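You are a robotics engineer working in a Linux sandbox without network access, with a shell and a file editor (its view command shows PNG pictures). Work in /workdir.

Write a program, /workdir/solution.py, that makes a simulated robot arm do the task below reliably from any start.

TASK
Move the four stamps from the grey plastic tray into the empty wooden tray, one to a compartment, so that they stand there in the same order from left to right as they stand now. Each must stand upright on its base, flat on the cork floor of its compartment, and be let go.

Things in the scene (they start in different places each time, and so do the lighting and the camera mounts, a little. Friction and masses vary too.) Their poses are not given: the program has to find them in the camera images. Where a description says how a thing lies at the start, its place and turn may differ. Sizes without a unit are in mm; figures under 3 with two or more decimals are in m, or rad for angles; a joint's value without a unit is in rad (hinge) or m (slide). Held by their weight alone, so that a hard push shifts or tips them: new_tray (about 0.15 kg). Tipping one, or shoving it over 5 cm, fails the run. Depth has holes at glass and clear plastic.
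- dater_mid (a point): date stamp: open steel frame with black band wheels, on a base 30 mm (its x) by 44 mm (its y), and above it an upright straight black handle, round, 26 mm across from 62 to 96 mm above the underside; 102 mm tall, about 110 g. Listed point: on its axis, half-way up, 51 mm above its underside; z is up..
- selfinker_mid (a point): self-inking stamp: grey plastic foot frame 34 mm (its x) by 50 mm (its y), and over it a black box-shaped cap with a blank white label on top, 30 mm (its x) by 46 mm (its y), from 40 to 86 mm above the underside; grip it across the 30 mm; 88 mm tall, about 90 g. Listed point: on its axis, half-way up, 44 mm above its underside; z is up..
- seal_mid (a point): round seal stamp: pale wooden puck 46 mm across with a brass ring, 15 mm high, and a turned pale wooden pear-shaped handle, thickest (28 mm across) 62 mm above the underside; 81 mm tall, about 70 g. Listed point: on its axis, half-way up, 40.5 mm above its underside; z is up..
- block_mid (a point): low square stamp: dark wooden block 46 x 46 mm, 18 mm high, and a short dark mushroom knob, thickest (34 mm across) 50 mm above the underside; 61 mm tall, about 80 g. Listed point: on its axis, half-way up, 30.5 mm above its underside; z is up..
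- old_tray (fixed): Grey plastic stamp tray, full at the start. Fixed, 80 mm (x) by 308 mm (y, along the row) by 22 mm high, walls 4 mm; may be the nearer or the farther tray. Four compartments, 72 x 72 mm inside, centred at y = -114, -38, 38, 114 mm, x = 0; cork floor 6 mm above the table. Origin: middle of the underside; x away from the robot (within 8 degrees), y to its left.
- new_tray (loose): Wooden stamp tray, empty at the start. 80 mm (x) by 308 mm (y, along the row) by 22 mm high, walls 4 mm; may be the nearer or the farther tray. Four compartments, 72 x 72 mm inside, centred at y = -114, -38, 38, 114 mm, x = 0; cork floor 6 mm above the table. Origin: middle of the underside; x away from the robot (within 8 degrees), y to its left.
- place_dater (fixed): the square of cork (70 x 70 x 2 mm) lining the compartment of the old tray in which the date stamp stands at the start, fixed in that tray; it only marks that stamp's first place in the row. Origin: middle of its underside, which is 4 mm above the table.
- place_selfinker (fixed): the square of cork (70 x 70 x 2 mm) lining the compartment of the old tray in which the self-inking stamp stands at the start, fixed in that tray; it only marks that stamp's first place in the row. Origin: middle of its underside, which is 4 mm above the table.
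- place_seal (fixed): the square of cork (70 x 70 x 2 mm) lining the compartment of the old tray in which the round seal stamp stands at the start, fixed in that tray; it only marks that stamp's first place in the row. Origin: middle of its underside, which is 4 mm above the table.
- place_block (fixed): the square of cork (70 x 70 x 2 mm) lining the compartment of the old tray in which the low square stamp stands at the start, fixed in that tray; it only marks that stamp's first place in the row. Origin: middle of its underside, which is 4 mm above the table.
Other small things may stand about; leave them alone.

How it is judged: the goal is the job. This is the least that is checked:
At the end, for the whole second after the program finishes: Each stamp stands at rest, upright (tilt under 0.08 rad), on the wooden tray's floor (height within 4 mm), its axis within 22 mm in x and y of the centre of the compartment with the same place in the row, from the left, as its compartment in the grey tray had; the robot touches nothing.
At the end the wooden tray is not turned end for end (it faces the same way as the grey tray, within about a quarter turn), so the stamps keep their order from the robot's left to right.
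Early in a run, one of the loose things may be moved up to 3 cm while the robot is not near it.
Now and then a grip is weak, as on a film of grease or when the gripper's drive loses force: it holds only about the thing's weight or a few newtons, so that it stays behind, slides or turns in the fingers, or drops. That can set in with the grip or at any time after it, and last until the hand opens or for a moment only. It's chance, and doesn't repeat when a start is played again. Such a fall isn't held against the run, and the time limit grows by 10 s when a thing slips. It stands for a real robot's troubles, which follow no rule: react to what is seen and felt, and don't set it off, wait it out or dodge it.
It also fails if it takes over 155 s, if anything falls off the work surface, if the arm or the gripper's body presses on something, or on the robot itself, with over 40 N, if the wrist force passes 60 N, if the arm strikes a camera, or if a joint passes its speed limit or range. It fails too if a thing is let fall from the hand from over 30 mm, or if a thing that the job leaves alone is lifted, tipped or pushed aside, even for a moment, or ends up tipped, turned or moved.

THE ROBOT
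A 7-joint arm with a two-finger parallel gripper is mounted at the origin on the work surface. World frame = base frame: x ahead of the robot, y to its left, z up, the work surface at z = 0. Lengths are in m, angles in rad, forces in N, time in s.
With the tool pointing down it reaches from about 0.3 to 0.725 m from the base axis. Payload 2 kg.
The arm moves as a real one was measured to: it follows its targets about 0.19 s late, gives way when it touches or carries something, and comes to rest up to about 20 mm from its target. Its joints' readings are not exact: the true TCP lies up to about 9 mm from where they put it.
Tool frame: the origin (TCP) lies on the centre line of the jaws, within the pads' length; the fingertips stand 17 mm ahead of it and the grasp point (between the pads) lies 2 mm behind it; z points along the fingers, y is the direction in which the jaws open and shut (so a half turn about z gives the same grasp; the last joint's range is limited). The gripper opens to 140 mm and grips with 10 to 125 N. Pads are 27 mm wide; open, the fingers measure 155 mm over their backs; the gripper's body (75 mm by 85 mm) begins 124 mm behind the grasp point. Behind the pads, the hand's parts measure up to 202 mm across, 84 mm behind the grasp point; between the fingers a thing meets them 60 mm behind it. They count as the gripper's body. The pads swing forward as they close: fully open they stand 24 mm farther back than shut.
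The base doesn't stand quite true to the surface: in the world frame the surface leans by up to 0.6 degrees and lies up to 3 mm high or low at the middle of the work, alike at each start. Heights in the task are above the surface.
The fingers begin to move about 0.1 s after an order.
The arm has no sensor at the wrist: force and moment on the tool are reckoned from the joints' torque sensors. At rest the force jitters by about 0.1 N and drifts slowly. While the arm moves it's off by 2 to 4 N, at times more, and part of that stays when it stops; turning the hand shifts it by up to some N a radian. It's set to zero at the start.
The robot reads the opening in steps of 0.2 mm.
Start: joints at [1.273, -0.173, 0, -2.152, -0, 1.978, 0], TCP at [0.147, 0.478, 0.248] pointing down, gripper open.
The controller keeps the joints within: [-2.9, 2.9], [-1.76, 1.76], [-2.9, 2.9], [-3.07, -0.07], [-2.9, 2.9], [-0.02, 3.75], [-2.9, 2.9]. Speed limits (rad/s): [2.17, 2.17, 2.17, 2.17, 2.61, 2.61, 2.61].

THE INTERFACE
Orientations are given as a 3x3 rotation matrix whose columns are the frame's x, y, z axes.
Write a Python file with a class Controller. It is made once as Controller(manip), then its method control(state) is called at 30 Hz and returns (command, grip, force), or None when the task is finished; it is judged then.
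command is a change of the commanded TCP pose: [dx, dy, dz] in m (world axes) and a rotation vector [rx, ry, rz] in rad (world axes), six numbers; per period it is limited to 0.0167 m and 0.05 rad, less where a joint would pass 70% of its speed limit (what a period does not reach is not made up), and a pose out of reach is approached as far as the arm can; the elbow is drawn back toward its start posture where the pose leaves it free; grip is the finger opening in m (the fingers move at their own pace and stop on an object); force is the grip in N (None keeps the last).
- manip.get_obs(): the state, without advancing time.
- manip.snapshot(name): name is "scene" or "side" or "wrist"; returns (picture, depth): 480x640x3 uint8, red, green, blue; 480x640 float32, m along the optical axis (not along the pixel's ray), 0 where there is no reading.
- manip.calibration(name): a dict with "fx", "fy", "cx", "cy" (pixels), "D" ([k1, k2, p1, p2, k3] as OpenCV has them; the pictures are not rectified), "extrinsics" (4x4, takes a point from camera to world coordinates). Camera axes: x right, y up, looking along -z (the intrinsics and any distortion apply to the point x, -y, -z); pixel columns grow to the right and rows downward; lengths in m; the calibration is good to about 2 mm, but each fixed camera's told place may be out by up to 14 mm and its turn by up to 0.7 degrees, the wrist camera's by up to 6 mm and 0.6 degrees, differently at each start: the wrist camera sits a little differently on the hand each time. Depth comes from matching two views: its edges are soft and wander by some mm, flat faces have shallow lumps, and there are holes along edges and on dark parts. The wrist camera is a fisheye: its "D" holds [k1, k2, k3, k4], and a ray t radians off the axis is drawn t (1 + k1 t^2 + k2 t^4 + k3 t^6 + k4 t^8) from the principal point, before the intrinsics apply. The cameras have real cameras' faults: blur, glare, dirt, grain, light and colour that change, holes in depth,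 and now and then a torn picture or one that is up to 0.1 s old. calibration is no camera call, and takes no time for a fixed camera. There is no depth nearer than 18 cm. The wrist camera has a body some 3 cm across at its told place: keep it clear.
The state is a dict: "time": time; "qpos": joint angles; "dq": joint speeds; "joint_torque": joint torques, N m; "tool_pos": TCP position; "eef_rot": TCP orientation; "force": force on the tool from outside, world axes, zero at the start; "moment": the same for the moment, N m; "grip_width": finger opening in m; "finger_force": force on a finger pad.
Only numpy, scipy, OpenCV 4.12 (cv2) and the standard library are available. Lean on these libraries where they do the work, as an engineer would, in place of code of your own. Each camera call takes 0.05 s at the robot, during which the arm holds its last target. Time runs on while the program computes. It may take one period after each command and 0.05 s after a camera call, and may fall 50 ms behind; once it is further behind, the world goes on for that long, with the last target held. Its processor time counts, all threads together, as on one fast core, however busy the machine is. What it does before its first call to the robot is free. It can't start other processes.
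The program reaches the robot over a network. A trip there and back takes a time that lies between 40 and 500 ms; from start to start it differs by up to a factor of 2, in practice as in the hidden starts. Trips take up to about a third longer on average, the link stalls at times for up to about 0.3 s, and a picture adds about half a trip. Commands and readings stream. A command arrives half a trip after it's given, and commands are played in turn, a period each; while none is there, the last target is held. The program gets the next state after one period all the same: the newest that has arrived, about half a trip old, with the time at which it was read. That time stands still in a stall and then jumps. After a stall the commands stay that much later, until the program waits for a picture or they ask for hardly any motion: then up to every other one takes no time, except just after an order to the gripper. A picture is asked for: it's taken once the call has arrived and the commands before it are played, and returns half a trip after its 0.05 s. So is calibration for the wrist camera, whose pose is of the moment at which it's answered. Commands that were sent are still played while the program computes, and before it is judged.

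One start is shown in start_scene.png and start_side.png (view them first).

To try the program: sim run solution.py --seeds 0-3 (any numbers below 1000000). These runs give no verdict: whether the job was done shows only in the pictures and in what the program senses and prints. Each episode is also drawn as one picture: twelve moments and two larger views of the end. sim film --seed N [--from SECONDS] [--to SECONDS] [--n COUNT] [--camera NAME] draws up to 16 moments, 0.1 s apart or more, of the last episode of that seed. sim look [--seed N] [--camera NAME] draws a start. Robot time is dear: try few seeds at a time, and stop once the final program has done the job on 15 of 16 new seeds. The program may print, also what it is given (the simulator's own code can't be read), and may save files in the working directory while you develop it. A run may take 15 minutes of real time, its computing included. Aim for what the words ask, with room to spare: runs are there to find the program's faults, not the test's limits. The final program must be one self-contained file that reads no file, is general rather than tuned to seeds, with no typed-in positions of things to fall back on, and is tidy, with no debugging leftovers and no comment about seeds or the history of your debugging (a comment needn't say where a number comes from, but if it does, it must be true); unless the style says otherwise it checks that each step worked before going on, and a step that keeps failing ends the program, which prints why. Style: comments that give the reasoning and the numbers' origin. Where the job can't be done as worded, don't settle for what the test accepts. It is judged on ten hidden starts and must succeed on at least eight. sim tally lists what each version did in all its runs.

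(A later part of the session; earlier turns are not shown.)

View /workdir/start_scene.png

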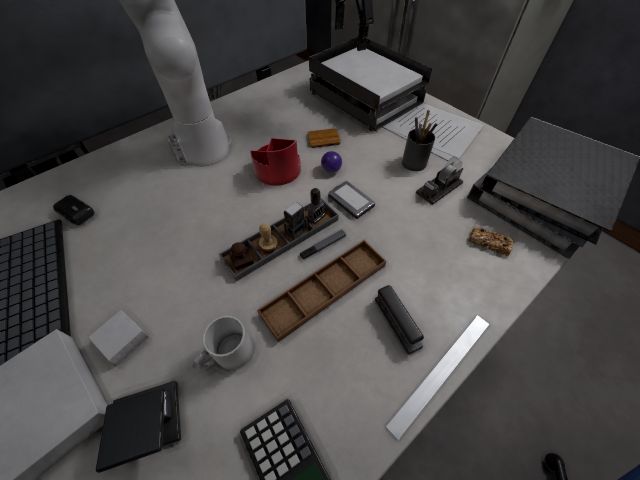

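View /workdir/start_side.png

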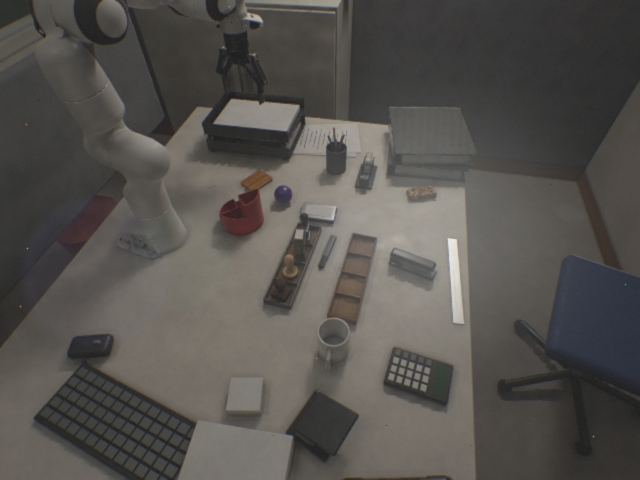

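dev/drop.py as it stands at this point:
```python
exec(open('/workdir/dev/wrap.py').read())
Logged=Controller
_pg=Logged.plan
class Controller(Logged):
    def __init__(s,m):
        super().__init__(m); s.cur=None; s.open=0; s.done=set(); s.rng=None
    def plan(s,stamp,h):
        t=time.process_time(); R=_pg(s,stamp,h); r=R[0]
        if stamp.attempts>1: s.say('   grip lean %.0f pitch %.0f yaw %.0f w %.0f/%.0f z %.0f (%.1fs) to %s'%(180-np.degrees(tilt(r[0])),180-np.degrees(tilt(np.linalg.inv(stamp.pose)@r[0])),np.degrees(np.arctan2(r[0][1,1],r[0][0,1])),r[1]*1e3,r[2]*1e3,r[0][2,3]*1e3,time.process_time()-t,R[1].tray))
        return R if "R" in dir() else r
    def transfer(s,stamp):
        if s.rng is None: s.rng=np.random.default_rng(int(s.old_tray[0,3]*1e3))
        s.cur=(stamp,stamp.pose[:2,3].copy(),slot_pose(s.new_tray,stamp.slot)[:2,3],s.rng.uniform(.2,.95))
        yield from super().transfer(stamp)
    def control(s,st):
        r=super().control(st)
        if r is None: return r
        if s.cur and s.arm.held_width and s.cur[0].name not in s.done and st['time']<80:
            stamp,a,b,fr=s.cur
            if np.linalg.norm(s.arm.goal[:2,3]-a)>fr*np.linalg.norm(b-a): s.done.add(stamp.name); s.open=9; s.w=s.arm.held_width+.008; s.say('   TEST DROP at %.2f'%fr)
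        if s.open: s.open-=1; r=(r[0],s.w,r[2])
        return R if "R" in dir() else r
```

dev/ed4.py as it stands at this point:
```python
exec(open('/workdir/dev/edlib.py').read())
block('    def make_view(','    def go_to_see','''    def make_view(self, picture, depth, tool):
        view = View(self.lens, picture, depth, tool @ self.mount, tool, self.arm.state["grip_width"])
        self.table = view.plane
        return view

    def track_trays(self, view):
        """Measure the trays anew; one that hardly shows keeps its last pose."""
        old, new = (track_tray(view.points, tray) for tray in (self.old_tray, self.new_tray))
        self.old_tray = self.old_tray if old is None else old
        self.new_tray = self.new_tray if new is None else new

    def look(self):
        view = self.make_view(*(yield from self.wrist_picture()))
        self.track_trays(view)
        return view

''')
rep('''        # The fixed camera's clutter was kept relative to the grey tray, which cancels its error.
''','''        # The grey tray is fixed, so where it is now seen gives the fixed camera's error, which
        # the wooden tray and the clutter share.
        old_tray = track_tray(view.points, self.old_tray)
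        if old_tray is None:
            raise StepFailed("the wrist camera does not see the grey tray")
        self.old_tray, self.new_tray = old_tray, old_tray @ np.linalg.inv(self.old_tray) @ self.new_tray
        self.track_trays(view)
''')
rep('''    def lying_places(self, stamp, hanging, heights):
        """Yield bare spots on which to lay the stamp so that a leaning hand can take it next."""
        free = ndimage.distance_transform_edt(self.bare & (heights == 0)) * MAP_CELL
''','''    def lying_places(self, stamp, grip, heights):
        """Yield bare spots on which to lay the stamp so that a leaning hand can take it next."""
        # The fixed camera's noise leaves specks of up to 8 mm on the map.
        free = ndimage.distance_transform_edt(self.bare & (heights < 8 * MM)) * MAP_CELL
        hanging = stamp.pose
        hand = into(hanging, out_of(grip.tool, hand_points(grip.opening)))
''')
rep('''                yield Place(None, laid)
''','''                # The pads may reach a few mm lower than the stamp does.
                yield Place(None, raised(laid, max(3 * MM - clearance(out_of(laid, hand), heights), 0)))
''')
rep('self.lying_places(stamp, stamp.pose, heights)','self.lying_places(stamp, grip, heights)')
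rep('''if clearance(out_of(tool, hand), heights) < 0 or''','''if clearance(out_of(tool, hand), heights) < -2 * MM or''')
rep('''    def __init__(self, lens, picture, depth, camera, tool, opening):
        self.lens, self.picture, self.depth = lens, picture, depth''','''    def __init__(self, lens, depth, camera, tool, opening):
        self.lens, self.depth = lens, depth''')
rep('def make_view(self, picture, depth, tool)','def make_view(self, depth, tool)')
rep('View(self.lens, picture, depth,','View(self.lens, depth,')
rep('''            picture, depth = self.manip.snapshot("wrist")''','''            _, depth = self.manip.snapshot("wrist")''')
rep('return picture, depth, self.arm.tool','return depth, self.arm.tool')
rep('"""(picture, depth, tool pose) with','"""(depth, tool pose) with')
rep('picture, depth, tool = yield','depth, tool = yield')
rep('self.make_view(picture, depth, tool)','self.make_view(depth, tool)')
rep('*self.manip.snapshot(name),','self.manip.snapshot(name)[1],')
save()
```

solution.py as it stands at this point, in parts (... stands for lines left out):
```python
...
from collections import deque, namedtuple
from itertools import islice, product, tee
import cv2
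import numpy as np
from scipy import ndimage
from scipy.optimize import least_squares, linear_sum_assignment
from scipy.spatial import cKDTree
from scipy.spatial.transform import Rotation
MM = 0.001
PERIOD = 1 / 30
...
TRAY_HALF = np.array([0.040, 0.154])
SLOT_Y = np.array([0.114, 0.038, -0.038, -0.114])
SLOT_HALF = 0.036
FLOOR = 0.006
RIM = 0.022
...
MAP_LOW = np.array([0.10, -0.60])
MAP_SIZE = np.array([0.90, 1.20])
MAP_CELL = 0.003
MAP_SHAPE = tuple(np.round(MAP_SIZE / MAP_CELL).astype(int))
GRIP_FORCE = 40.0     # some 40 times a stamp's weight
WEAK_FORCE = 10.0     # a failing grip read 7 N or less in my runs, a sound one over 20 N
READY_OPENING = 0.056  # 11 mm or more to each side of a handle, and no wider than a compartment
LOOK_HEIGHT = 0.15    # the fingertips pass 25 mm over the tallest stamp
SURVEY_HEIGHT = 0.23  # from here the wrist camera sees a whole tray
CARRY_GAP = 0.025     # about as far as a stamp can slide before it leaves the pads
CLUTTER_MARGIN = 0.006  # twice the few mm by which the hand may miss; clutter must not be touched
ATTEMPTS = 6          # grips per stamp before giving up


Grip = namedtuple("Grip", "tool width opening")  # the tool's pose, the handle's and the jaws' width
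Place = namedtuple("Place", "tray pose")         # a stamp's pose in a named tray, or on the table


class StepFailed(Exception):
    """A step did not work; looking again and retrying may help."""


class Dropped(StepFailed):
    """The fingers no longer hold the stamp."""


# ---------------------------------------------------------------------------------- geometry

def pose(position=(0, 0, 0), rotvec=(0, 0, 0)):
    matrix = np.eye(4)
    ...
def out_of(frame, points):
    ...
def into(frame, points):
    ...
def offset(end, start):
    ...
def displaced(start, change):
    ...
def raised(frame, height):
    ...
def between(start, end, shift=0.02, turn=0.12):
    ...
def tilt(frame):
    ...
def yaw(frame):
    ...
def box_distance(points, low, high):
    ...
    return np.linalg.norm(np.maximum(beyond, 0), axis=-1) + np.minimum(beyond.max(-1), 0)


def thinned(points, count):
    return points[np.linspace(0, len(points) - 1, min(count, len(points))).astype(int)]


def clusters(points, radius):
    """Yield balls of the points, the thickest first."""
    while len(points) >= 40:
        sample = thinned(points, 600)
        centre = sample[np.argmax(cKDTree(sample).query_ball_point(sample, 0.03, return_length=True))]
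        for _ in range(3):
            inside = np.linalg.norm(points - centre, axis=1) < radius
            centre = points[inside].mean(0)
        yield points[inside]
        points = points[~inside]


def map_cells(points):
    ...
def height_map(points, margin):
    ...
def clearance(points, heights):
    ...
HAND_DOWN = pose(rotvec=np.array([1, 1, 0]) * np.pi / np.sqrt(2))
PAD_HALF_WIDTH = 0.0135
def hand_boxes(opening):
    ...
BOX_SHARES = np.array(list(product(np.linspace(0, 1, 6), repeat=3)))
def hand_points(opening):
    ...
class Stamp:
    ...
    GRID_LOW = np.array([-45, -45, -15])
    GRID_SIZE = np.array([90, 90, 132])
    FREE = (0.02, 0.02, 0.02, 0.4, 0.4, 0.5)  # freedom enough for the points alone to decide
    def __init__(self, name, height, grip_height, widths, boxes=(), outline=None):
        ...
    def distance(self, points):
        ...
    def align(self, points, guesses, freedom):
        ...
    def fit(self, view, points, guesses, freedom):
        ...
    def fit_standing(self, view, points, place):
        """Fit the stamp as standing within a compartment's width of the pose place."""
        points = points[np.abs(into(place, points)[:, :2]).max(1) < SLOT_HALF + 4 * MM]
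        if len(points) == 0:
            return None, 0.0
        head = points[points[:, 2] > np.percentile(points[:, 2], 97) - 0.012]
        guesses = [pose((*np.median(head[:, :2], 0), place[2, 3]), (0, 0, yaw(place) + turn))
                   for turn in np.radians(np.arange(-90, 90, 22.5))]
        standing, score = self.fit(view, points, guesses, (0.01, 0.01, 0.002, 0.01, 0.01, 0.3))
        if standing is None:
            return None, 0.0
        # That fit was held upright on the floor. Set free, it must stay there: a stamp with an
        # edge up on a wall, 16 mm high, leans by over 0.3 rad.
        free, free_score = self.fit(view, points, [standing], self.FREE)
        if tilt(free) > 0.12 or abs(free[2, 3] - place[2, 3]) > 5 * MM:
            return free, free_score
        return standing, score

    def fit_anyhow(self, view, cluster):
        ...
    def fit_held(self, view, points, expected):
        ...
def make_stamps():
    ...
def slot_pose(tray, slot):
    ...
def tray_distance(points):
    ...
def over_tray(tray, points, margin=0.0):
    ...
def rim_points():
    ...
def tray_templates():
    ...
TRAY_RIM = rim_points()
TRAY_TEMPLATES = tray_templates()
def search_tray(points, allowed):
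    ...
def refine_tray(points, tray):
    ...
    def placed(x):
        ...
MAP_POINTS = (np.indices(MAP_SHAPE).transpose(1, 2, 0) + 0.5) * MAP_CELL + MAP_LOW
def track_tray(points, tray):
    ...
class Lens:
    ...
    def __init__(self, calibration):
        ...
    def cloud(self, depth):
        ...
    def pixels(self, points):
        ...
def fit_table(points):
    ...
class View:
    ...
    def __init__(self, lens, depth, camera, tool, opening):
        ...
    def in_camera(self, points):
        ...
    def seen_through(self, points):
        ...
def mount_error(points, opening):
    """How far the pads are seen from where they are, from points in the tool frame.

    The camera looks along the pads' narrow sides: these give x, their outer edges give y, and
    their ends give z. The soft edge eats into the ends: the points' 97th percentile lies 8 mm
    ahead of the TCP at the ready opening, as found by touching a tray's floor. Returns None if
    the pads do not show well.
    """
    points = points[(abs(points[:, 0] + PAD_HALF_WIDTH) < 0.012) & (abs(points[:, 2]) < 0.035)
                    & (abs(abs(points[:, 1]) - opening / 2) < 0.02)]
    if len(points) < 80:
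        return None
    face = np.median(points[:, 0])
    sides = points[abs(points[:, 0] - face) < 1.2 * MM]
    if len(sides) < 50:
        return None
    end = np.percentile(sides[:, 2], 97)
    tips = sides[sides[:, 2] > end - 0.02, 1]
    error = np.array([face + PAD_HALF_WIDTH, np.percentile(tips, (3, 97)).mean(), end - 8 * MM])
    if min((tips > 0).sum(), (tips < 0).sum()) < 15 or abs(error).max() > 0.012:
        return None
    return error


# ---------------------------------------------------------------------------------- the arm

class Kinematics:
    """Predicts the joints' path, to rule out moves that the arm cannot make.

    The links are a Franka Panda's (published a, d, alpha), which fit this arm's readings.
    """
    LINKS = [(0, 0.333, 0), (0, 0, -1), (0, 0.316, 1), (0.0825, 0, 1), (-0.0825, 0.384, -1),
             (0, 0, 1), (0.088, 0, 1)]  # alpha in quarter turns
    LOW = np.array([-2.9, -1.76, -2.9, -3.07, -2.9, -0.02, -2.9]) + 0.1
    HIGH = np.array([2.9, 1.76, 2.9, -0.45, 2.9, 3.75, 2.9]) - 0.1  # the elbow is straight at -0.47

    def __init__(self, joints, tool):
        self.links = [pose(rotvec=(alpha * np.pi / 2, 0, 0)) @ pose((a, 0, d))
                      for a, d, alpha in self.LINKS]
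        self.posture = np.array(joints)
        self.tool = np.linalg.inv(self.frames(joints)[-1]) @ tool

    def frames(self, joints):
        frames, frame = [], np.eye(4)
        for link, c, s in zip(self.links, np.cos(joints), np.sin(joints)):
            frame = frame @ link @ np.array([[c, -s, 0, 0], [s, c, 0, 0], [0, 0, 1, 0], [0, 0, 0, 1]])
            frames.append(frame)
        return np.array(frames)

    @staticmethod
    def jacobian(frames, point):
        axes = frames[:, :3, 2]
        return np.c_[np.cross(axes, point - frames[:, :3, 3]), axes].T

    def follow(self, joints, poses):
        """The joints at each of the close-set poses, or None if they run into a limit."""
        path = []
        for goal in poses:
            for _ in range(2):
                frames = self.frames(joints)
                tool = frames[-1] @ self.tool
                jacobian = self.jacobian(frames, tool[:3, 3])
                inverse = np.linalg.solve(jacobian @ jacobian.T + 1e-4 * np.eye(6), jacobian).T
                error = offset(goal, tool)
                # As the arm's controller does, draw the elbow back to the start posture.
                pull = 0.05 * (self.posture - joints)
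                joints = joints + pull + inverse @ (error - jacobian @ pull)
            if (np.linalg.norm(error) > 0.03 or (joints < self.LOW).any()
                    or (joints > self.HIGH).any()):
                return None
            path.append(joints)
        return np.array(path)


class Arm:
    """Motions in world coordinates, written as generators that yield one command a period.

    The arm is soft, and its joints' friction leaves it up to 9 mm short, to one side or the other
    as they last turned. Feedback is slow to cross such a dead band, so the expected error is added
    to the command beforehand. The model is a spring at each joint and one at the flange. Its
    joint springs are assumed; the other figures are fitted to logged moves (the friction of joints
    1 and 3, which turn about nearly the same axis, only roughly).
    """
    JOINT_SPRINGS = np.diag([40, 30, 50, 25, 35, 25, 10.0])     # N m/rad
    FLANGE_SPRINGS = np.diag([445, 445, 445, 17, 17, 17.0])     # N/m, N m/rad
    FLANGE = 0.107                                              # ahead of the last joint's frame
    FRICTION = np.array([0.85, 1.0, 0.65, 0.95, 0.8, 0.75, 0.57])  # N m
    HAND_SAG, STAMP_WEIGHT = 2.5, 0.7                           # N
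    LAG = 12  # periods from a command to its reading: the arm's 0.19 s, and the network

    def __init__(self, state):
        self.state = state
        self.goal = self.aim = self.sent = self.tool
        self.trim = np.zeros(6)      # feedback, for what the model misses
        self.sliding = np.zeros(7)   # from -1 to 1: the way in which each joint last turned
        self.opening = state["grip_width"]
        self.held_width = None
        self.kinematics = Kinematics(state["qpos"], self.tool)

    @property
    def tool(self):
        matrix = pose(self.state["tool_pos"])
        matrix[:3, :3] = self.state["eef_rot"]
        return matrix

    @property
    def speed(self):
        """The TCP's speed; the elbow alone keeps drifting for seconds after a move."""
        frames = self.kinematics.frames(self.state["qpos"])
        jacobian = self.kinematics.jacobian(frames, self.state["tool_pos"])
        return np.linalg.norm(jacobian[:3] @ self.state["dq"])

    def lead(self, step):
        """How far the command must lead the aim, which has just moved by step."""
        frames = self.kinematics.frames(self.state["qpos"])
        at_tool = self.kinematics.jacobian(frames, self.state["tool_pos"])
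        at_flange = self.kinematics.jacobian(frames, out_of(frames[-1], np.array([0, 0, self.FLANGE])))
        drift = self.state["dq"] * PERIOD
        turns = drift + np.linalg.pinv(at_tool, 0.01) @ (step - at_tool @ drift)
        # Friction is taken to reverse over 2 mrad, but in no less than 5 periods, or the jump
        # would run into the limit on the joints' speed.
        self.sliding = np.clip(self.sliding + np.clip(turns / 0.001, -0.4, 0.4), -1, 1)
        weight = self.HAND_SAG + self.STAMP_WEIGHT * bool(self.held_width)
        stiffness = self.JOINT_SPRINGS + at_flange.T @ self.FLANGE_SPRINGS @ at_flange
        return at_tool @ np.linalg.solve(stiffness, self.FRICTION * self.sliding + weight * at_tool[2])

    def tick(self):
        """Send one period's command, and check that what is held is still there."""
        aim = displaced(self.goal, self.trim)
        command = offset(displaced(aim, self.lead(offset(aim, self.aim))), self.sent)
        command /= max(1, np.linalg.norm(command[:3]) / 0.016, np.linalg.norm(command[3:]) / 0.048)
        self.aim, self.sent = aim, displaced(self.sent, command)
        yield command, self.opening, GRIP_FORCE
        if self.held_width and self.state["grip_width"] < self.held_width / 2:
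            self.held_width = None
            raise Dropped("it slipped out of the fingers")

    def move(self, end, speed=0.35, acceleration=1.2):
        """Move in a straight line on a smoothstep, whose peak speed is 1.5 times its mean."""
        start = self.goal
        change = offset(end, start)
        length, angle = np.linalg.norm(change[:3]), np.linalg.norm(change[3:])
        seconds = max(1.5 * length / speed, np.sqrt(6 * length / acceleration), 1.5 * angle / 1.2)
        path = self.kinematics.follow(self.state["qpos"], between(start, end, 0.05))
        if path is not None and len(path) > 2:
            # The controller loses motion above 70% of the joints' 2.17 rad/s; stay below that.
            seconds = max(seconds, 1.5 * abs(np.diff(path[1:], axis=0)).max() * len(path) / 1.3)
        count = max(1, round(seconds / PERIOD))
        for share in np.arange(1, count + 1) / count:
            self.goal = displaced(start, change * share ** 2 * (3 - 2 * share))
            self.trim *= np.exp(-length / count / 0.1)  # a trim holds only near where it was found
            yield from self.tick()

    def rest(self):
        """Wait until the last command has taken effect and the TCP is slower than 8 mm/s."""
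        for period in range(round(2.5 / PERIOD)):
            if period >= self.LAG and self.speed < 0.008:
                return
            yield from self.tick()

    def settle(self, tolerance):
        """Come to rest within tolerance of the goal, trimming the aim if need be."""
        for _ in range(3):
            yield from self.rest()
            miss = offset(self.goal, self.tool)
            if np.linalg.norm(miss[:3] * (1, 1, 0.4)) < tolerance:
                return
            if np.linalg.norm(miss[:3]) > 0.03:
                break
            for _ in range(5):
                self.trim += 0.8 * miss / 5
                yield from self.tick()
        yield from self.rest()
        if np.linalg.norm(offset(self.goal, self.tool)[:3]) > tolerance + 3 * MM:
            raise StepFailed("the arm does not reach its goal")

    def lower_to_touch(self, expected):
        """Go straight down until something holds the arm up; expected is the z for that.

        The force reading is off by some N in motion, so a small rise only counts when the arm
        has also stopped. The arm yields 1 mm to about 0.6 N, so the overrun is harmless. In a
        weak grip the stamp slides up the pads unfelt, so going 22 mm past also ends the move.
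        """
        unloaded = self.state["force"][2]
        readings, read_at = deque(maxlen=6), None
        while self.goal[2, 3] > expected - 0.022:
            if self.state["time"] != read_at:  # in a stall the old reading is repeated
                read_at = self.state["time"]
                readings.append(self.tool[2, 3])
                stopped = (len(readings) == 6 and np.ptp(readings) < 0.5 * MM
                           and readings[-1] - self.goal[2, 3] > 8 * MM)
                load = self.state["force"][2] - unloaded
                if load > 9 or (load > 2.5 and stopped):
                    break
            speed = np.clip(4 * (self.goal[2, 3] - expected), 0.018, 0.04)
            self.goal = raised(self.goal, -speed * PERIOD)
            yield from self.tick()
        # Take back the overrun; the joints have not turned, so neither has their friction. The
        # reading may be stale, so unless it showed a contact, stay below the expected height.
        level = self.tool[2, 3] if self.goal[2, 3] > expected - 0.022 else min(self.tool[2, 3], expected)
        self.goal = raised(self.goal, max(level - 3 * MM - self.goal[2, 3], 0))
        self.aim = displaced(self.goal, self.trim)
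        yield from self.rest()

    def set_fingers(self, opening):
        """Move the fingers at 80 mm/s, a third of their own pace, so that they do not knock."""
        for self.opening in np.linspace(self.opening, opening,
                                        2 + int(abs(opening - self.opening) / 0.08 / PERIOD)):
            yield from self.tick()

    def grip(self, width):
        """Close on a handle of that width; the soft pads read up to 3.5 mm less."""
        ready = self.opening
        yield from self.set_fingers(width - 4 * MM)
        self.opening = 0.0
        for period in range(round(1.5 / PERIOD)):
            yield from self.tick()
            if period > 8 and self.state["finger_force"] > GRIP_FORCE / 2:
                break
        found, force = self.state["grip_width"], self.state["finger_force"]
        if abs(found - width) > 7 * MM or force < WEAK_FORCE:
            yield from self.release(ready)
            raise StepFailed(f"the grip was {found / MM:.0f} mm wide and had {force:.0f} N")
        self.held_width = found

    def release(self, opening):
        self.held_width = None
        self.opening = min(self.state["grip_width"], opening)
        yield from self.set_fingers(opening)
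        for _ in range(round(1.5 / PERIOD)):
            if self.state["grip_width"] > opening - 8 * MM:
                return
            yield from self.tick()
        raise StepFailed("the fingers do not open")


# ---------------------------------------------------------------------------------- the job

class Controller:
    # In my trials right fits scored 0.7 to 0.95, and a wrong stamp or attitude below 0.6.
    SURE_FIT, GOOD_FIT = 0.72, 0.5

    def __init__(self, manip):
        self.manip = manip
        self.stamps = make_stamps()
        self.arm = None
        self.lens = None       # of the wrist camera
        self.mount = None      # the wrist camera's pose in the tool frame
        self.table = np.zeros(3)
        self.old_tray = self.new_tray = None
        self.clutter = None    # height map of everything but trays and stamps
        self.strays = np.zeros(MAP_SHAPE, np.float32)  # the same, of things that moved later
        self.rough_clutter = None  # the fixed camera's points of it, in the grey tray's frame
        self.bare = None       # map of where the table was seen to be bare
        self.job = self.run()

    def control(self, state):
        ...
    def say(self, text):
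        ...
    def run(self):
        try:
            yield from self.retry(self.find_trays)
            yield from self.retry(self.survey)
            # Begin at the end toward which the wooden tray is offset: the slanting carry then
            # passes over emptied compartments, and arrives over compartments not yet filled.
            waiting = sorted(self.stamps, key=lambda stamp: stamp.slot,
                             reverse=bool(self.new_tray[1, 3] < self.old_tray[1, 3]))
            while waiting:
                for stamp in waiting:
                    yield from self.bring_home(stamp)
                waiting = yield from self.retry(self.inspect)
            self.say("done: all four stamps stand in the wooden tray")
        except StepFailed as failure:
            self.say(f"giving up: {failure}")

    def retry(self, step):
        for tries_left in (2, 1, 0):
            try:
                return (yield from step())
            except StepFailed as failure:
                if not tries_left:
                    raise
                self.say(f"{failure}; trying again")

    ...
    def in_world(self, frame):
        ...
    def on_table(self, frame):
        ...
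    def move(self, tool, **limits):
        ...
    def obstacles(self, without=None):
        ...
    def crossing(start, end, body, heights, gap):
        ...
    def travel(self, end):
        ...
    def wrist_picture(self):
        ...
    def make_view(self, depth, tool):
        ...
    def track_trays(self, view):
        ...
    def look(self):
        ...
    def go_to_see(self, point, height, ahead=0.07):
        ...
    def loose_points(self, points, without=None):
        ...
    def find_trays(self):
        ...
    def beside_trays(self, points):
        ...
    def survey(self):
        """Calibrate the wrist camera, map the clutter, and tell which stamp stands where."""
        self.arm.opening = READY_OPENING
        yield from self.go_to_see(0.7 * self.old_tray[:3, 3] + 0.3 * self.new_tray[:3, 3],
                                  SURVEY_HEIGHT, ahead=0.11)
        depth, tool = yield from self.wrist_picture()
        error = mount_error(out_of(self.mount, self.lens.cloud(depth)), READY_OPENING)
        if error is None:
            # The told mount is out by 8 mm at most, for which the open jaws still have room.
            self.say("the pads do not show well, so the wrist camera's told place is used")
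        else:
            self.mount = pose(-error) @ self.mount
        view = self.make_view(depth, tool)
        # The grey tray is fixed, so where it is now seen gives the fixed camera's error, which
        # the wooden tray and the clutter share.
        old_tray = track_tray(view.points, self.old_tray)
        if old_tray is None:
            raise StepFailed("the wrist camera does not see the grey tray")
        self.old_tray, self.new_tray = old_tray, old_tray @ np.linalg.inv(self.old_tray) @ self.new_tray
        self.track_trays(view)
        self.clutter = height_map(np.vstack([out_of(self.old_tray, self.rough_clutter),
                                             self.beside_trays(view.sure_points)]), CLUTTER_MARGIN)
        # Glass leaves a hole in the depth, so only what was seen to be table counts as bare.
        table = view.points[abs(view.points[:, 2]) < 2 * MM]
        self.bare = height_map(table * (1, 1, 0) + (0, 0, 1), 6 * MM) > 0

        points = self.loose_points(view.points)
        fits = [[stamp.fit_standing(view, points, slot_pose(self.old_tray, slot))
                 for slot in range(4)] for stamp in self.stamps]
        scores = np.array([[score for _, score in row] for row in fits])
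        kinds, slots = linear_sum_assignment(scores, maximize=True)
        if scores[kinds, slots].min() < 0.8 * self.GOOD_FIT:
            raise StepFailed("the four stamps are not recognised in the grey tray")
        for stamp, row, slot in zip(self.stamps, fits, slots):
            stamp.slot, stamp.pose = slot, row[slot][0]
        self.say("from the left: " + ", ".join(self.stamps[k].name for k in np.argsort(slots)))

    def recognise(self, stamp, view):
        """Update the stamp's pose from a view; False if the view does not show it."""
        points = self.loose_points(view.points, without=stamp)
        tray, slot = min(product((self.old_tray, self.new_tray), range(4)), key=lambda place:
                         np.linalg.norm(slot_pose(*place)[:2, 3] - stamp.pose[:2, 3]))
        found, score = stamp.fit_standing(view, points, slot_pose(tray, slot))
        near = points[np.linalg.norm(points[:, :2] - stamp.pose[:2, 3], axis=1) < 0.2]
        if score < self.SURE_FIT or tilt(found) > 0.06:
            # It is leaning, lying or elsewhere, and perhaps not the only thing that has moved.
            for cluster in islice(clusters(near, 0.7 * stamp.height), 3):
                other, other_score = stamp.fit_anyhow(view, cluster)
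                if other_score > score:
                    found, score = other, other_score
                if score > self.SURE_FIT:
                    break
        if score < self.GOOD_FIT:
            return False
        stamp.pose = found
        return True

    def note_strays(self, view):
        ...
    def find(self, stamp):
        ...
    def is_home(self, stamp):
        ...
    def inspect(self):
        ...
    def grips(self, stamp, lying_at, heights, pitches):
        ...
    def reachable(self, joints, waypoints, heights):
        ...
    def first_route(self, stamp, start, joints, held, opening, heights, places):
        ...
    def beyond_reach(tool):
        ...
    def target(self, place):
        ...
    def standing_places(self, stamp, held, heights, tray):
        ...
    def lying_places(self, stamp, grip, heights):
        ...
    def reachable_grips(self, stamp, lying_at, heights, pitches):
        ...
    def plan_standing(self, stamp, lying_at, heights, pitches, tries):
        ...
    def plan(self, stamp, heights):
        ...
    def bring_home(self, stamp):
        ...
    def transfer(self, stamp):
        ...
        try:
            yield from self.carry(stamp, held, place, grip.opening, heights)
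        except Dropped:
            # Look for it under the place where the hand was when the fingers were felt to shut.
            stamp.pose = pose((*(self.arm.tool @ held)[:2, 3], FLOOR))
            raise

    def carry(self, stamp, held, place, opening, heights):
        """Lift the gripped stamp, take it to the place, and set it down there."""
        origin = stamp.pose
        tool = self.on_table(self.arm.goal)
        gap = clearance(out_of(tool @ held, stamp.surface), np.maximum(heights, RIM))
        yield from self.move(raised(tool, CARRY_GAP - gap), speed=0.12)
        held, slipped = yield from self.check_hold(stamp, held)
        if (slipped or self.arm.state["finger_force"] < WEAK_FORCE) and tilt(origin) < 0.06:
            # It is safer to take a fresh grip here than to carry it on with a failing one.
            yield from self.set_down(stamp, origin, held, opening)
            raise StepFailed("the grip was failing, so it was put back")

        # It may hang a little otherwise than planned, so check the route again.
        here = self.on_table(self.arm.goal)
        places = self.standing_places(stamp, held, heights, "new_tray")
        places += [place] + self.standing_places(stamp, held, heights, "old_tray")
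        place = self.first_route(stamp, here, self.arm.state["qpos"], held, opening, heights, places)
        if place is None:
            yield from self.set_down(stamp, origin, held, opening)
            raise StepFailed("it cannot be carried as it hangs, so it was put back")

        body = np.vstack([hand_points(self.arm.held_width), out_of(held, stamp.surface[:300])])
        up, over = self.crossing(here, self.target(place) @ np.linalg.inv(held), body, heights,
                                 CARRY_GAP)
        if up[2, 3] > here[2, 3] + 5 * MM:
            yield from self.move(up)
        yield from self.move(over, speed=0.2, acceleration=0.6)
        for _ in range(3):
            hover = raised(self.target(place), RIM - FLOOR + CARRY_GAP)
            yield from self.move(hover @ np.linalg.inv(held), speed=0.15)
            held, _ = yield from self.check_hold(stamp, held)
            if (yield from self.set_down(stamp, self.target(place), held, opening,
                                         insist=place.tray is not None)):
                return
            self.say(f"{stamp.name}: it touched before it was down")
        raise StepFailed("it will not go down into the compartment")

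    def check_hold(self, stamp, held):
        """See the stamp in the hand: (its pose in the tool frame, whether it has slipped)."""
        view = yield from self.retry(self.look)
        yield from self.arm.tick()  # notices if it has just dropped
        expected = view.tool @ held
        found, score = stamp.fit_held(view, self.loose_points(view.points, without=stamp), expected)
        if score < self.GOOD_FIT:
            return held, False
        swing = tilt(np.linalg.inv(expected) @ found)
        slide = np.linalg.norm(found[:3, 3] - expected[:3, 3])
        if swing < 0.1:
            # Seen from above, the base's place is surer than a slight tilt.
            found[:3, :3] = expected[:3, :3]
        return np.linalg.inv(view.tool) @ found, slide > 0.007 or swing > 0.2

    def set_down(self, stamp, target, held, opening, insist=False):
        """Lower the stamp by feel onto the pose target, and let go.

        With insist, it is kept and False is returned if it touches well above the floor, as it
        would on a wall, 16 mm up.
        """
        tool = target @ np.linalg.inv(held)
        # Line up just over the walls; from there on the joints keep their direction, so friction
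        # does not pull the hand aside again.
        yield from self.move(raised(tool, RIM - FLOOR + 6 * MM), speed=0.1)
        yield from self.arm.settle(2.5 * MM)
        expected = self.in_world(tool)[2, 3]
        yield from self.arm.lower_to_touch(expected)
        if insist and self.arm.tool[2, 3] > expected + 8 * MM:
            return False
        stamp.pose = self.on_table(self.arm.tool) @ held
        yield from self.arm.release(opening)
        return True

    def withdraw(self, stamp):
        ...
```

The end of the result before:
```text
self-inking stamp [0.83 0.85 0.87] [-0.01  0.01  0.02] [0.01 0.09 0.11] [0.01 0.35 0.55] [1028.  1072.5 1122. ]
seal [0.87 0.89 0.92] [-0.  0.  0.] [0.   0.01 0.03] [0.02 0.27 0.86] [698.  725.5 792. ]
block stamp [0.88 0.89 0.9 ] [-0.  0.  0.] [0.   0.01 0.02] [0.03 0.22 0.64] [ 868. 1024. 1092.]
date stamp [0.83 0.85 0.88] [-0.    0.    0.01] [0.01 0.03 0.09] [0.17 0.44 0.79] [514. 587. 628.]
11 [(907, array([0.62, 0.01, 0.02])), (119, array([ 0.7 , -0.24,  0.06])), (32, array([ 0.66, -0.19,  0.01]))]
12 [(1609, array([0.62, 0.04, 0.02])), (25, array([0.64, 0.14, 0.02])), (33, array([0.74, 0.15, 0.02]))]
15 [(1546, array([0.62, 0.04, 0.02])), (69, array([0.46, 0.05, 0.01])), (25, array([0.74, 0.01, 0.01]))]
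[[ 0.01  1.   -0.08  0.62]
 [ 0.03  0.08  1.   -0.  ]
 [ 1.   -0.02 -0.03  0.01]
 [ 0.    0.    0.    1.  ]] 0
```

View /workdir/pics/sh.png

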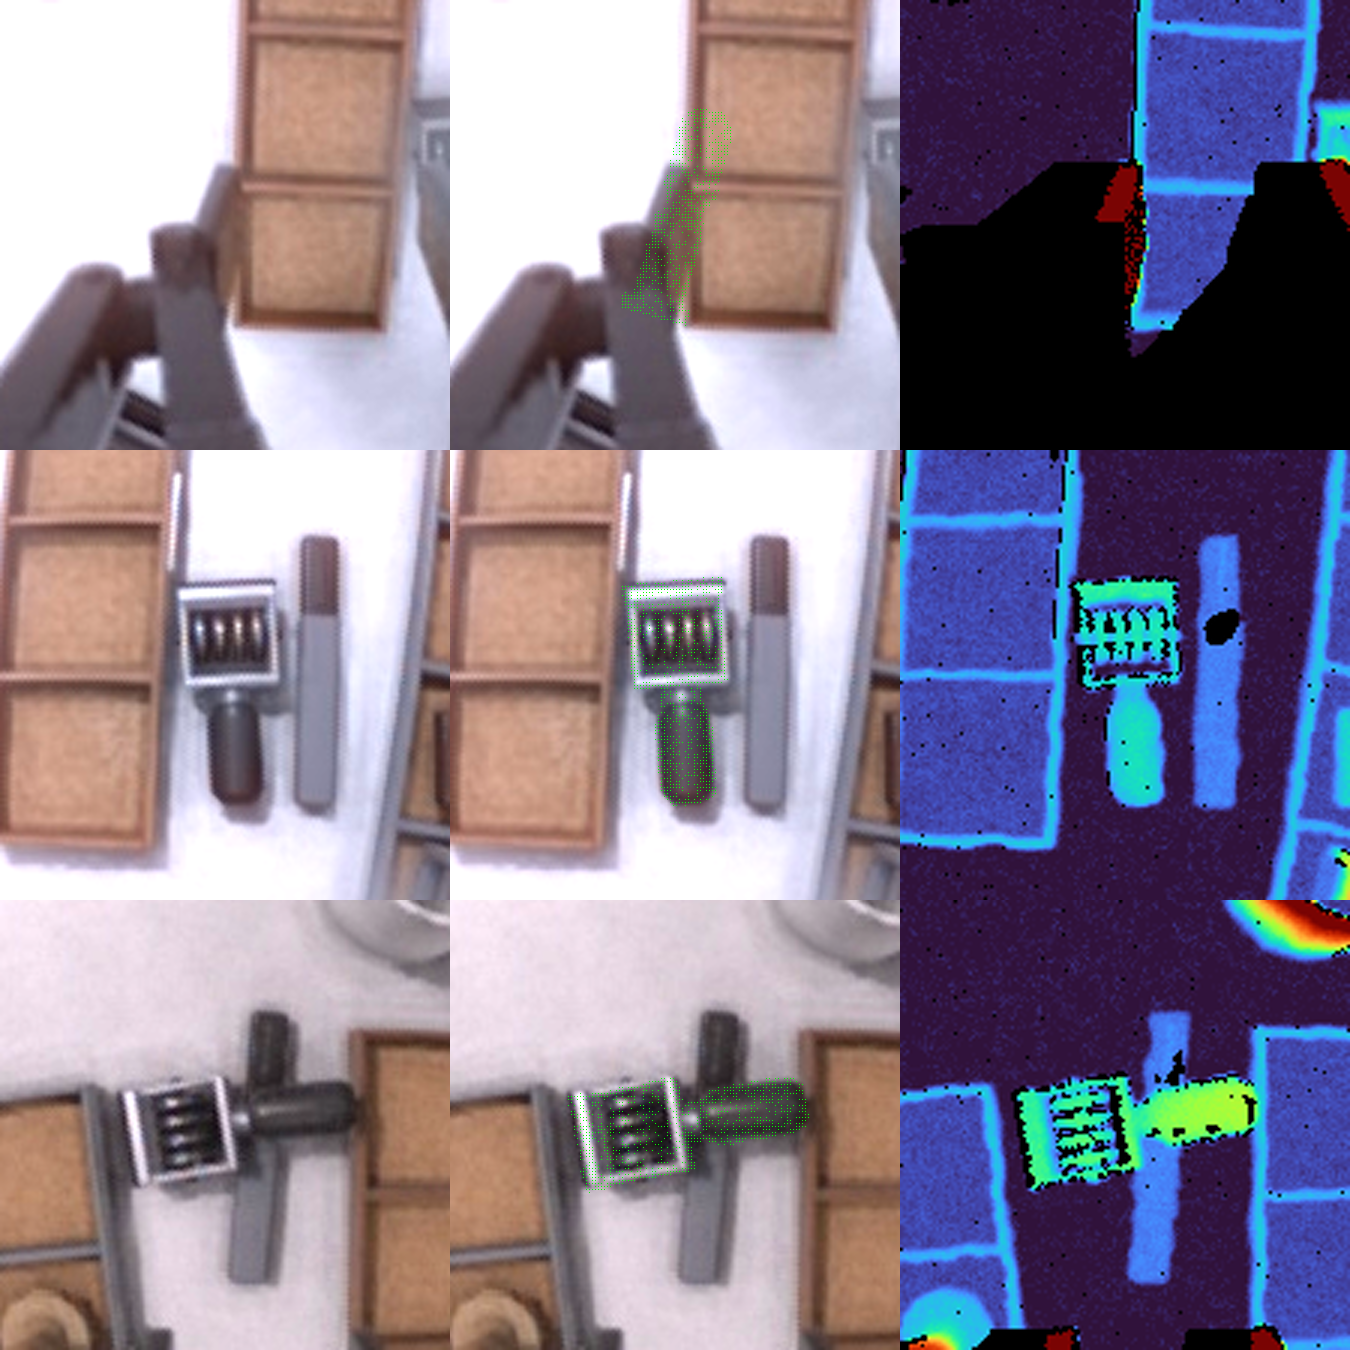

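```bash
cd /workdir; cat > dev/ed5.py <<'E'
exec(open('/workdir/dev/edlib.py').read())
rep('class Dropped(StepFailed):\n    """The fingers no longer hold the stamp."""','class Dropped(Exception):\n    """The fingers no longer hold the stamp, so whatever was under way has lost its point."""')
rep('''            except StepFailed as failure:
                self.say(f"{stamp.name}: {failure}")''','''            except (StepFailed, Dropped) as failure:
                self.say(f"{stamp.name}: {failure}")''')
rep('''def clusters(points, radius):
    """Yield balls of the points, the thickest first."""
    while len(points) >= 40:''','''def clusters(points, radius):
    """Yield balls of the points, the thickest first, while they are big enough to be a stamp.

    Seen from the look height a stamp gives 500 points or more; a few stray ones fit anything.
    """
    while len(points) >= 250:''')
rep('''        yield points[inside]
''','''        if inside.sum() < 250:
            return
        yield points[inside]
''')
rep('''        # That fit was held upright on the floor. Set free, it must stay there: a stamp with an
        # edge up on a wall, 16 mm high, leans by over 0.3 rad.
''','''        # That fit was held upright on the floor. Set free, it must stay there.
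''')
rep('tilt(free) > 0.12','tilt(free) > LEANING')
rep('''ATTEMPTS =''','''LEANING = 0.18        # a fit is out by up to 0.11 rad; a stamp with an edge on a wall leans by 0.3
ATTEMPTS =''')
block('    # In my trials right fits','    def __init__(self, manip)','''    # In my trials right fits scored 0.69 to 0.95, and a wrong stamp or attitude 0.61 at most.
    SURE_FIT, GOOD_FIT = 0.7, 0.6

''')
rep('< 0.8 * self.GOOD_FIT','< 0.8 * self.GOOD_FIT')
rep('''        if score < self.GOOD_FIT:
            return False
''','''            if score > self.GOOD_FIT and tilt(found) < LEANING:
                upright = pose(found[:3, 3], (0, 0, yaw(found)))
                found = stamp.fit_standing(view, points, upright)[0]
        if found is None or score < self.GOOD_FIT:
            return False
''')
block('    def carry(self','    def set_down(','''    def carry(self, stamp, held, planned, opening, heights):
        """Lift the gripped stamp, take it to its place, and set it down there."""
        origin = Place(None, stamp.pose)
        tool = self.on_table(self.arm.goal)
        gap = clearance(out_of(tool @ held, stamp.surface), np.maximum(heights, RIM))
        yield from self.move(raised(tool, CARRY_GAP - gap), speed=0.12)
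        held, slide, _ = yield from self.check_hold(stamp, held)

        # It is safer to put a standing stamp back for a fresh grip than to carry it in a failing one.
        put_back = []
        if (slide > 7 * MM or self.arm.state["finger_force"] < WEAK_FORCE) and tilt(stamp.pose) < 0.06:
            self.say(f"{stamp.name}: the grip is failing, so it is put back")
            put_back = [origin]

        for _ in range(3):
            # It may hang otherwise than planned, so the route is chosen for how it hangs now.
            here = self.on_table(self.arm.goal)
            places = (put_back + self.standing_places(stamp, held, heights, "new_tray") + [planned]
                      + self.standing_places(stamp, held, heights, "old_tray"))
            place = self.first_route(stamp, here, self.arm.state["qpos"], held, opening, heights, places)
            if place is None:
                below = raised(here @ held, -clearance(out_of(here @ held, stamp.surface), heights))
                yield from self.set_down(stamp, below, held, opening)
                raise StepFailed("it cannot be carried as it hangs, so it was put down")

            hover = raised(self.target(place), RIM - FLOOR + CARRY_GAP) @ np.linalg.inv(held)
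            body = np.vstack([hand_points(self.arm.held_width), out_of(held, stamp.surface[:300])])
            up, over = self.crossing(here, hover, body, heights, CARRY_GAP)
            if up[2, 3] > here[2, 3] + 5 * MM:
                yield from self.move(up)
            yield from self.move(over, speed=0.2, acceleration=0.6)
            yield from self.move(hover, speed=0.15)
            held, _, swing = yield from self.check_hold(stamp, held)
            if swing > LEANING:
                self.say(f"{stamp.name}: it has turned in the fingers")
            elif (yield from self.set_down(stamp, self.target(place), held, opening,
                                           insist=place.tray is not None)):
                return
            else:
                self.say(f"{stamp.name}: it touched before it was down")
        raise StepFailed(f"the {stamp.name} will not go down into its compartment")

    def check_hold(self, stamp, held):
        """See the stamp in the hand: its pose in the tool frame, and how far it slid and swung."""
        view = yield from self.retry(self.look)
        yield from self.arm.tick()  # notices if it has just dropped
        expected = view.tool @ held
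        found, score = stamp.fit_held(view, self.loose_points(view.points, without=stamp), expected)
        if score < self.SURE_FIT:
            return held, 0.0, 0.0  # the touch and the look afterwards will tell
        swing = tilt(np.linalg.inv(expected) @ found)
        slide = np.linalg.norm(found[:3, 3] - expected[:3, 3])
        if swing < 0.1:
            # Seen from above, the base's place is surer than a slight tilt.
            found[:3, :3] = expected[:3, :3]
        return np.linalg.inv(view.tool) @ found, slide, swing

''')
rep('''        origin = Place(None, stamp.pose)
''','')
rep('put_back = [origin]','put_back = [Place(None, stamp.pose)]')
save()
E
python3 dev/ed5.py; sim run dev/drop.py --seeds 12,17,18,19,20,21
```

```text
seed 12: ran (131.05 s, 6.15 s of it while the program computed)
  peaks (forces smoothed over 0.04 s; joint_speed as a share of its limit): {'wrist_N': 7.87, 'joint_speed': 0.47}
  printed:
      4.4 s  from the left: seal, block stamp, date stamp, self-inking stamp
     11.3 s     TEST DROP at 0.31
     12.0 s  self-inking stamp: it slipped out of the fingers
     13.9 s     #4 fit_anyhow self-inking stamp 0.86 [ 566. -190.   18.] tilt 1.60 yaw -17
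     13.9 s     grip lean 0 pitch 92 yaw -93 w 46/72 z 19 (0.1s) to None
     23.2 s     touch dz -20.4 lateral [1.5 0.6]
     23.7 s  self-inking stamp: it cannot be carried as it hangs, so it was put down
     27.3 s     #6 fit_anyhow self-inking stamp 0.83 [ 565. -193.   17.] tilt 1.60 yaw -22
     27.3 s     grip lean 0 pitch 92 yaw -95 w 46/72 z 19 (0.1s) to None
     34.1 s     #7 fit_held self-inking stamp 0.89 [ 567. -189.   68.] tilt 1.61 yaw 3 d=[-0.8  4.3 -0.1] swing 0.02
     37.2 s     touch dz -20.0 lateral [1.5 0.4]
     37.9 s  self-inking stamp: it cannot be carried as it hangs, so it was put down
     41.5 s     #8 fit_anyhow self-inking stamp 0.84 [ 566. -193.   17.] tilt 1.60 yaw -12
     41.5 s     grip lean 0 pitch 91 yaw -93 w 46/72 z 19 (0.1s) to None
     53.3 s     touch dz -4.7 lateral [ 2.6 -0.3]
     58.9 s     #11 fit_anyhow self-inking stamp 0.85 [ 551. -237.   17.] tilt 1.59 yaw -39
     58.9 s     grip lean 41 pitch 50 yaw -152 w 46/62 z 24 (0.1s) to new_tray
     71.5 s     #12 fit_held self-inking stamp 0.90 [ 551. -229.   66.] tilt 1.61 yaw -37 d=[-0.1  6.9 -3.4] swing 0.01
     83.7 s  self-inking stamp: in place, -3, -2 mm off the middle
     95.7 s     touch dz -3.2 lateral [ 0.5 -0.4]
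     98.1 s  date stamp: in place, 0, -0 mm off the middle
    113.1 s  block stamp: in place, 1, 0 mm off the middle
    127.7 s  seal: in place, 2, 1 mm off the middle
    129.3 s  done: all four stamps stand in the wooden tray
    /workdir/dev/data/r22032079.pkl
seed 17: ran (73.4 s, 5.27 s of it while the program computed)
  peaks (forces smoothed over 0.04 s; joint_speed as a share of its limit): {'wrist_N': 5.51, 'joint_speed': 0.45}
  printed:
      4.0 s  from the left: block stamp, seal, self-inking stamp, date stamp
     11.2 s     TEST DROP at 0.83
     11.9 s  block stamp: it slipped out of the fingers
     13.9 s     #4 fit_standing block stamp 0.19 [656. 190.   3.] tilt 0.00 yaw 31
     13.9 s     #4 fit_anyhow block stamp 0.91 [636. 187.  27.] tilt 1.31 yaw 8
     13.9 s     grip lean 19 pitch 62 yaw -80 w 34/50 z 49 (0.0s) to new_tray
     19.6 s     #5 fit_held block stamp 0.93 [639. 189.  68.] tilt 1.29 yaw 13 d=[-1.1 -2.6 -3.7] swing 0.07
     23.9 s     #6 fit_held block stamp 0.93 [647. 195.  51.] tilt 0.10 yaw 91 d=[ 1.  -0.2  0.2] swing 0.10
     27.6 s     touch dz -3.1 lateral [ 0.8 -0.6]
     31.8 s  block stamp: in place, 2, -2 mm off the middle
     39.0 s     TEST DROP at 0.90
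     39.7 s  seal: it slipped out of the fingers
     41.9 s     #10 fit_anyhow seal 0.90 [621. 113.  16.] tilt 0.45 yaw -140
     41.9 s     grip lean 6 pitch 20 yaw -83 w 28/54 z 70 (0.0s) to new_tray
     56.4 s  seal: in place, 1, 3 mm off the middle
     62.7 s     #15 fit_held self-inking stamp 0.86 [505.  13.  49.] tilt 0.03 yaw -13 d=[-0.3  5.3 -0.7] swing 0.03
     63.2 s     TEST DROP at 0.44
     63.9 s  self-inking stamp: it slipped out of the fingers
     65.9 s     #16 fit_standing self-inking stamp 0.36 [644.  40.  25.] tilt 0.57 yaw 1
     65.9 s     #16 fit_anyhow self-inking stamp 0.83 [579.  41.  51.] tilt 1.93 yaw -2
     65.9 s  self-inking stamp: there is no way to grip it and stand it up
     67.5 s     #17 fit_standing self-inking stamp 0.36 [645.  40.  25.] tilt 0.57 yaw -1
     67.5 s     #17 fit_anyhow self-inking stamp 0.81 [579.  41.  50.] tilt 1.93 yaw 177
     67.5 s  self-inking stamp: there is no way to grip it and stand it up
     68.6 s     #18 fit_standing self-inking stamp 0.34 [644.  31.  24.] tilt 0.57 yaw -6
     68.6 s     #18 fit_anyhow self-inking stamp 0.83 [579.  41.  50.] tilt 1.93 yaw 178
     68.6 s  self-inking stamp: there is no way to grip it and stand it up
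     69.7 s     #19 fit_standing self-inking stamp 0.42 [645.  35.  25.] tilt 0.58 yaw -5
     69.7 s     #19 fit_anyhow self-inking stamp 0.84 [579.  41.  51.] tilt 1.93 yaw -2
     69.7 s  self-inking stamp: there is no way to grip it and stand it up
     70.7 s     #20 fit_standing self-inking stamp 0.05 [637.  16.  23.] tilt 0.67 yaw -80
     70.7 s     #20 fit_anyhow self-inking stamp 0.82 [579.  41.  51.] tilt 1.94 yaw 176
     70.7 s  self-inking stamp: there is no way to grip it and stand it up
     71.7 s     #21 fit_standing self-inking stamp 0.32 [646.  40.  24.] tilt 0.58 yaw -0
     71.7 s     #21 fit_anyhow self-inking stamp 0.83 [579.  41.  50.] tilt 1.93 yaw 177
     71.7 s  giving up: the self-inking stamp is not in place after 6 attempts
    /workdir/dev/data/r22023657.pkl
seed 18: ran (106.72 s, 5.45 s of it while the program computed)
  peaks (forces smoothed over 0.04 s; joint_speed as a share of its limit): {'wrist_N': 9.29, 'joint_speed': 0.55}
  printed:
      4.3 s  from the left: seal, block stamp, date stamp, self-inking stamp
     12.1 s     TEST DROP at 0.81
     12.9 s  seal: it slipped out of the fingers
     15.1 s     #4 fit_standing seal 0.21 [404. 243.  22.] tilt 0.78 yaw -55
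     15.1 s     #4 fit_anyhow seal 0.88 [449. 240.  28.] tilt 1.45 yaw -85
     15.1 s     grip lean 48 pitch 35 yaw 88 w 28/54 z 46 (0.0s) to new_tray
     33.8 s  seal: in place, 0, 5 mm off the middle
     42.6 s     TEST DROP at 0.90
     43.4 s  block stamp: it slipped out of the fingers
     45.7 s     #10 fit_anyhow block stamp 0.92 [455. 167.  15.] tilt 0.44 yaw -6
     45.7 s     grip lean 5 pitch 20 yaw 84 w 34/60 z 59 (0.0s) to new_tray
     62.2 s  block stamp: in place, 0, -1 mm off the middle
     67.8 s     settle 2.1s [ 0.5  0.9 -7.1] [0.2 0.1 0.1] -> [-0.4  0.8  2.4]
     71.5 s     TEST DROP at 0.50
     72.2 s  date stamp: it slipped out of the fingers
     74.0 s     #16 fit_anyhow date stamp 0.89 [516.  70.  -1.] tilt 0.02 yaw 178
     74.0 s     grip lean 1 pitch 0 yaw -2 w 26/52 z 81 (0.0s) to new_tray
     78.1 s     settle 2.4s [ 0.4 -0.2 -6.5] [ 0.3  0.2 -0.1] -> [ 0.2 -2.   1.3]
     87.9 s  date stamp: in place, 0, 0 mm off the middle
    102.8 s  self-inking stamp: in place, 1, -0 mm off the middle
    104.9 s  done: all four stamps stand in the wooden tray
    /workdir/dev/data/r22027765.pkl
seed 19: ran (53.78 s, 4.35 s of it while the program computed)
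  peaks (forces smoothed over 0.04 s; joint_speed as a share of its limit): {'wrist_N': 5.15, 'joint_speed': 0.51}
  printed:
      4.2 s  from the left: seal, date stamp, self-inking stamp, block stamp
     11.1 s     TEST DROP at 0.28
     11.7 s  seal: it slipped out of the fingers
     13.8 s     #4 fit_anyhow seal 0.88 [597. 163.  25.] tilt 1.75 yaw -82
     13.8 s     grip lean 51 pitch 50 yaw 82 w 28/54 z 26 (0.0s) to new_tray
     36.8 s  seal: in place, -1, 5 mm off the middle
     43.9 s     TEST DROP at 0.65
     44.5 s  date stamp: it slipped out of the fingers
     46.1 s     #10 fit_standing date stamp 0.13 [462.  93.  16.] tilt 0.64 yaw -63
     46.1 s     #10 fit_anyhow date stamp 0.71 [527.  98.  39.] tilt 1.80 yaw -8
     46.1 s  date stamp: there is no way to grip it and stand it up
     47.8 s     #11 fit_standing date stamp 0.16 [461.  97.  13.] tilt 0.76 yaw -55
     47.8 s     #11 fit_anyhow date stamp 0.71 [528.  93.  39.] tilt 1.81 yaw -3
     47.8 s  date stamp: there is no way to grip it and stand it up
     48.8 s     #12 fit_standing date stamp 0.07 [461.  90.  15.] tilt 0.65 yaw -95
     48.8 s     #12 fit_anyhow date stamp 0.72 [528.  95.  39.] tilt 1.81 yaw 5
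     48.8 s  date stamp: there is no way to grip it and stand it up
     49.9 s     #13 fit_standing date stamp 0.10 [465. 100.  21.] tilt 0.73 yaw -10
     49.9 s     #13 fit_anyhow date stamp 0.70 [528.  97.  39.] tilt 1.81 yaw -4
     49.9 s  date stamp: there is no way to grip it and stand it up
     50.9 s     #14 fit_standing date stamp 0.05 [461.  91.  16.] tilt 0.68 yaw 83
     50.9 s     #14 fit_anyhow date stamp 0.72 [528.  95.  40.] tilt 1.81 yaw -1
     50.9 s  date stamp: there is no way to grip it and stand it up
     52.0 s     #15 fit_standing date stamp 0.14 [455.  96.  13.] tilt 0.86 yaw -60
     52.0 s     #15 fit_anyhow date stamp 0.73 [528.  94.  39.] tilt 1.81 yaw 3
     52.0 s  giving up: the date stamp is not in place after 6 attempts
    /workdir/dev/data/r22021074.pkl
seed 20: ran (70.04 s, 3.51 s of it while the program computed)
  peaks (forces smoothed over 0.04 s; joint_speed as a share of its limit): {'wrist_N': 8.85, 'joint_speed': 0.47}
  printed:
      4.6 s  from the left: block stamp, self-inking stamp, date stamp, seal
     12.2 s     TEST DROP at 0.51
     13.0 s  block stamp: it slipped out of the fingers
     15.0 s     #4 fit_anyhow block stamp 0.90 [580. 107.  20.] tilt 1.16 yaw 82
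     17.0 s     #5 fit_standing block stamp 0.28 [614. 100.  33.] tilt 0.80 yaw 68
     17.0 s     #5 fit_anyhow block stamp 0.91 [580. 107.  20.] tilt 1.15 yaw -8
     17.0 s     grip lean 16 pitch 50 yaw -99 w 34/60 z 47 (0.1s) to new_tray
     39.1 s  block stamp: in place, 1, -1 mm off the middle
     46.7 s     TEST DROP at 0.53
     47.5 s  self-inking stamp: it slipped out of the fingers
     49.3 s     #11 fit_standing self-inking stamp 0.70 [514.   5.  11.] tilt 0.34 yaw 18
     49.3 s     #11 fit_anyhow self-inking stamp 0.82 [584.  20.  15.] tilt 1.24 yaw 7
     49.3 s     grip lean 9 pitch 62 yaw -77 w 46/72 z 43 (0.1s) to new_tray
     61.5 s     touch dz 14.0 lateral [0.8 0.2]
     61.5 s  self-inking stamp: it touched before it was down
     65.0 s     touch dz 14.4 lateral [0.4 0.4]
     65.0 s  self-inking stamp: it touched before it was down
     68.5 s     touch dz 14.2 lateral [0.9 0.2]
     68.5 s  self-inking stamp: it touched before it was down
     68.5 s  self-inking stamp: the self-inking stamp will not go down into its compartment
     68.5 s  giving up: the self-inking stamp will not go down into its compartment
    /workdir/dev/data/r22032775.pkl
seed 21: ran (59.01 s, 5.08 s of it while the program computed)
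  peaks (forces smoothed over 0.04 s; joint_speed as a share of its limit): {'wrist_N': 4.3, 'joint_speed': 0.46}
  printed:
      3.7 s  from the left: block stamp, self-inking stamp, seal, date stamp
     10.9 s     TEST DROP at 0.57
     11.6 s  block stamp: it slipped out of the fingers
     13.6 s     #4 fit_anyhow block stamp 0.90 [577. 150.   1.] tilt 0.03 yaw 92
     13.6 s     grip lean 1 pitch 0 yaw 3 w 34/60 z 48 (0.0s) to new_tray
     18.1 s     #5 fit_held block stamp 0.93 [581. 156.  50.] tilt 0.03 yaw 92 d=[ 0.2  4.  -0.5] swing 0.03
     25.2 s  block stamp: in place, 2, -1 mm off the middle
     31.6 s     #9 fit_held self-inking stamp 0.85 [451.  66.  50.] tilt 0.01 yaw -15 d=[-1.2  4.2 -0.1] swing 0.00
     32.8 s     TEST DROP at 0.86
     34.1 s     #10 fit_held self-inking stamp 0.87 [634.  83.  20.] tilt 0.34 yaw -9 d=[-25.1  -7.8 -25.2] swing 0.34
     34.1 s  self-inking stamp: it has turned in the fingers
     41.9 s  self-inking stamp: in place, 2, 5 mm off the middle
     49.1 s     TEST DROP at 0.30
     49.8 s  seal: it slipped out of the fingers
     51.7 s     #15 fit_anyhow seal 0.70 [528. -16.  26.] tilt 1.75 yaw 159
     51.7 s  seal: there is no way to grip it and stand it up
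     53.3 s     #16 fit_anyhow seal 0.69 [527. -17.  25.] tilt 1.75 yaw 72
     53.3 s  seal: there is no way to grip it and stand it up
     54.3 s     #17 fit_anyhow seal 0.69 [526. -17.  25.] tilt 1.74 yaw 97
     54.3 s  seal: there is no way to grip it and stand it up
     55.3 s     #18 fit_anyhow seal 0.71 [527. -17.  26.] tilt 1.76 yaw -162
     55.3 s  seal: there is no way to grip it and stand it up
     56.3 s     #19 fit_anyhow seal 0.69 [527. -17.  25.] tilt 1.75 yaw 96
     56.3 s  seal: there is no way to grip it and stand it up
     57.3 s     #20 fit_anyhow seal 0.71 [526. -17.  25.] tilt 1.75 yaw 77
     57.3 s  giving up: the seal is not in place after 6 attempts
    /workdir/dev/data/r22034778.pkl
seed 12 drawn, picture: /workdir/pics/film_33_12.png
seed 17 drawn, picture: /workdir/pics/film_33_17.png
seed 18 drawn, picture: /workdir/pics/film_33_18.png
seed 19 drawn, picture: /workdir/pics/film_33_19.png
seed 20 drawn, picture: /workdir/pics/film_33_20.png
seed 21 drawn, picture: /workdir/pics/film_33_21.png
6 run
```

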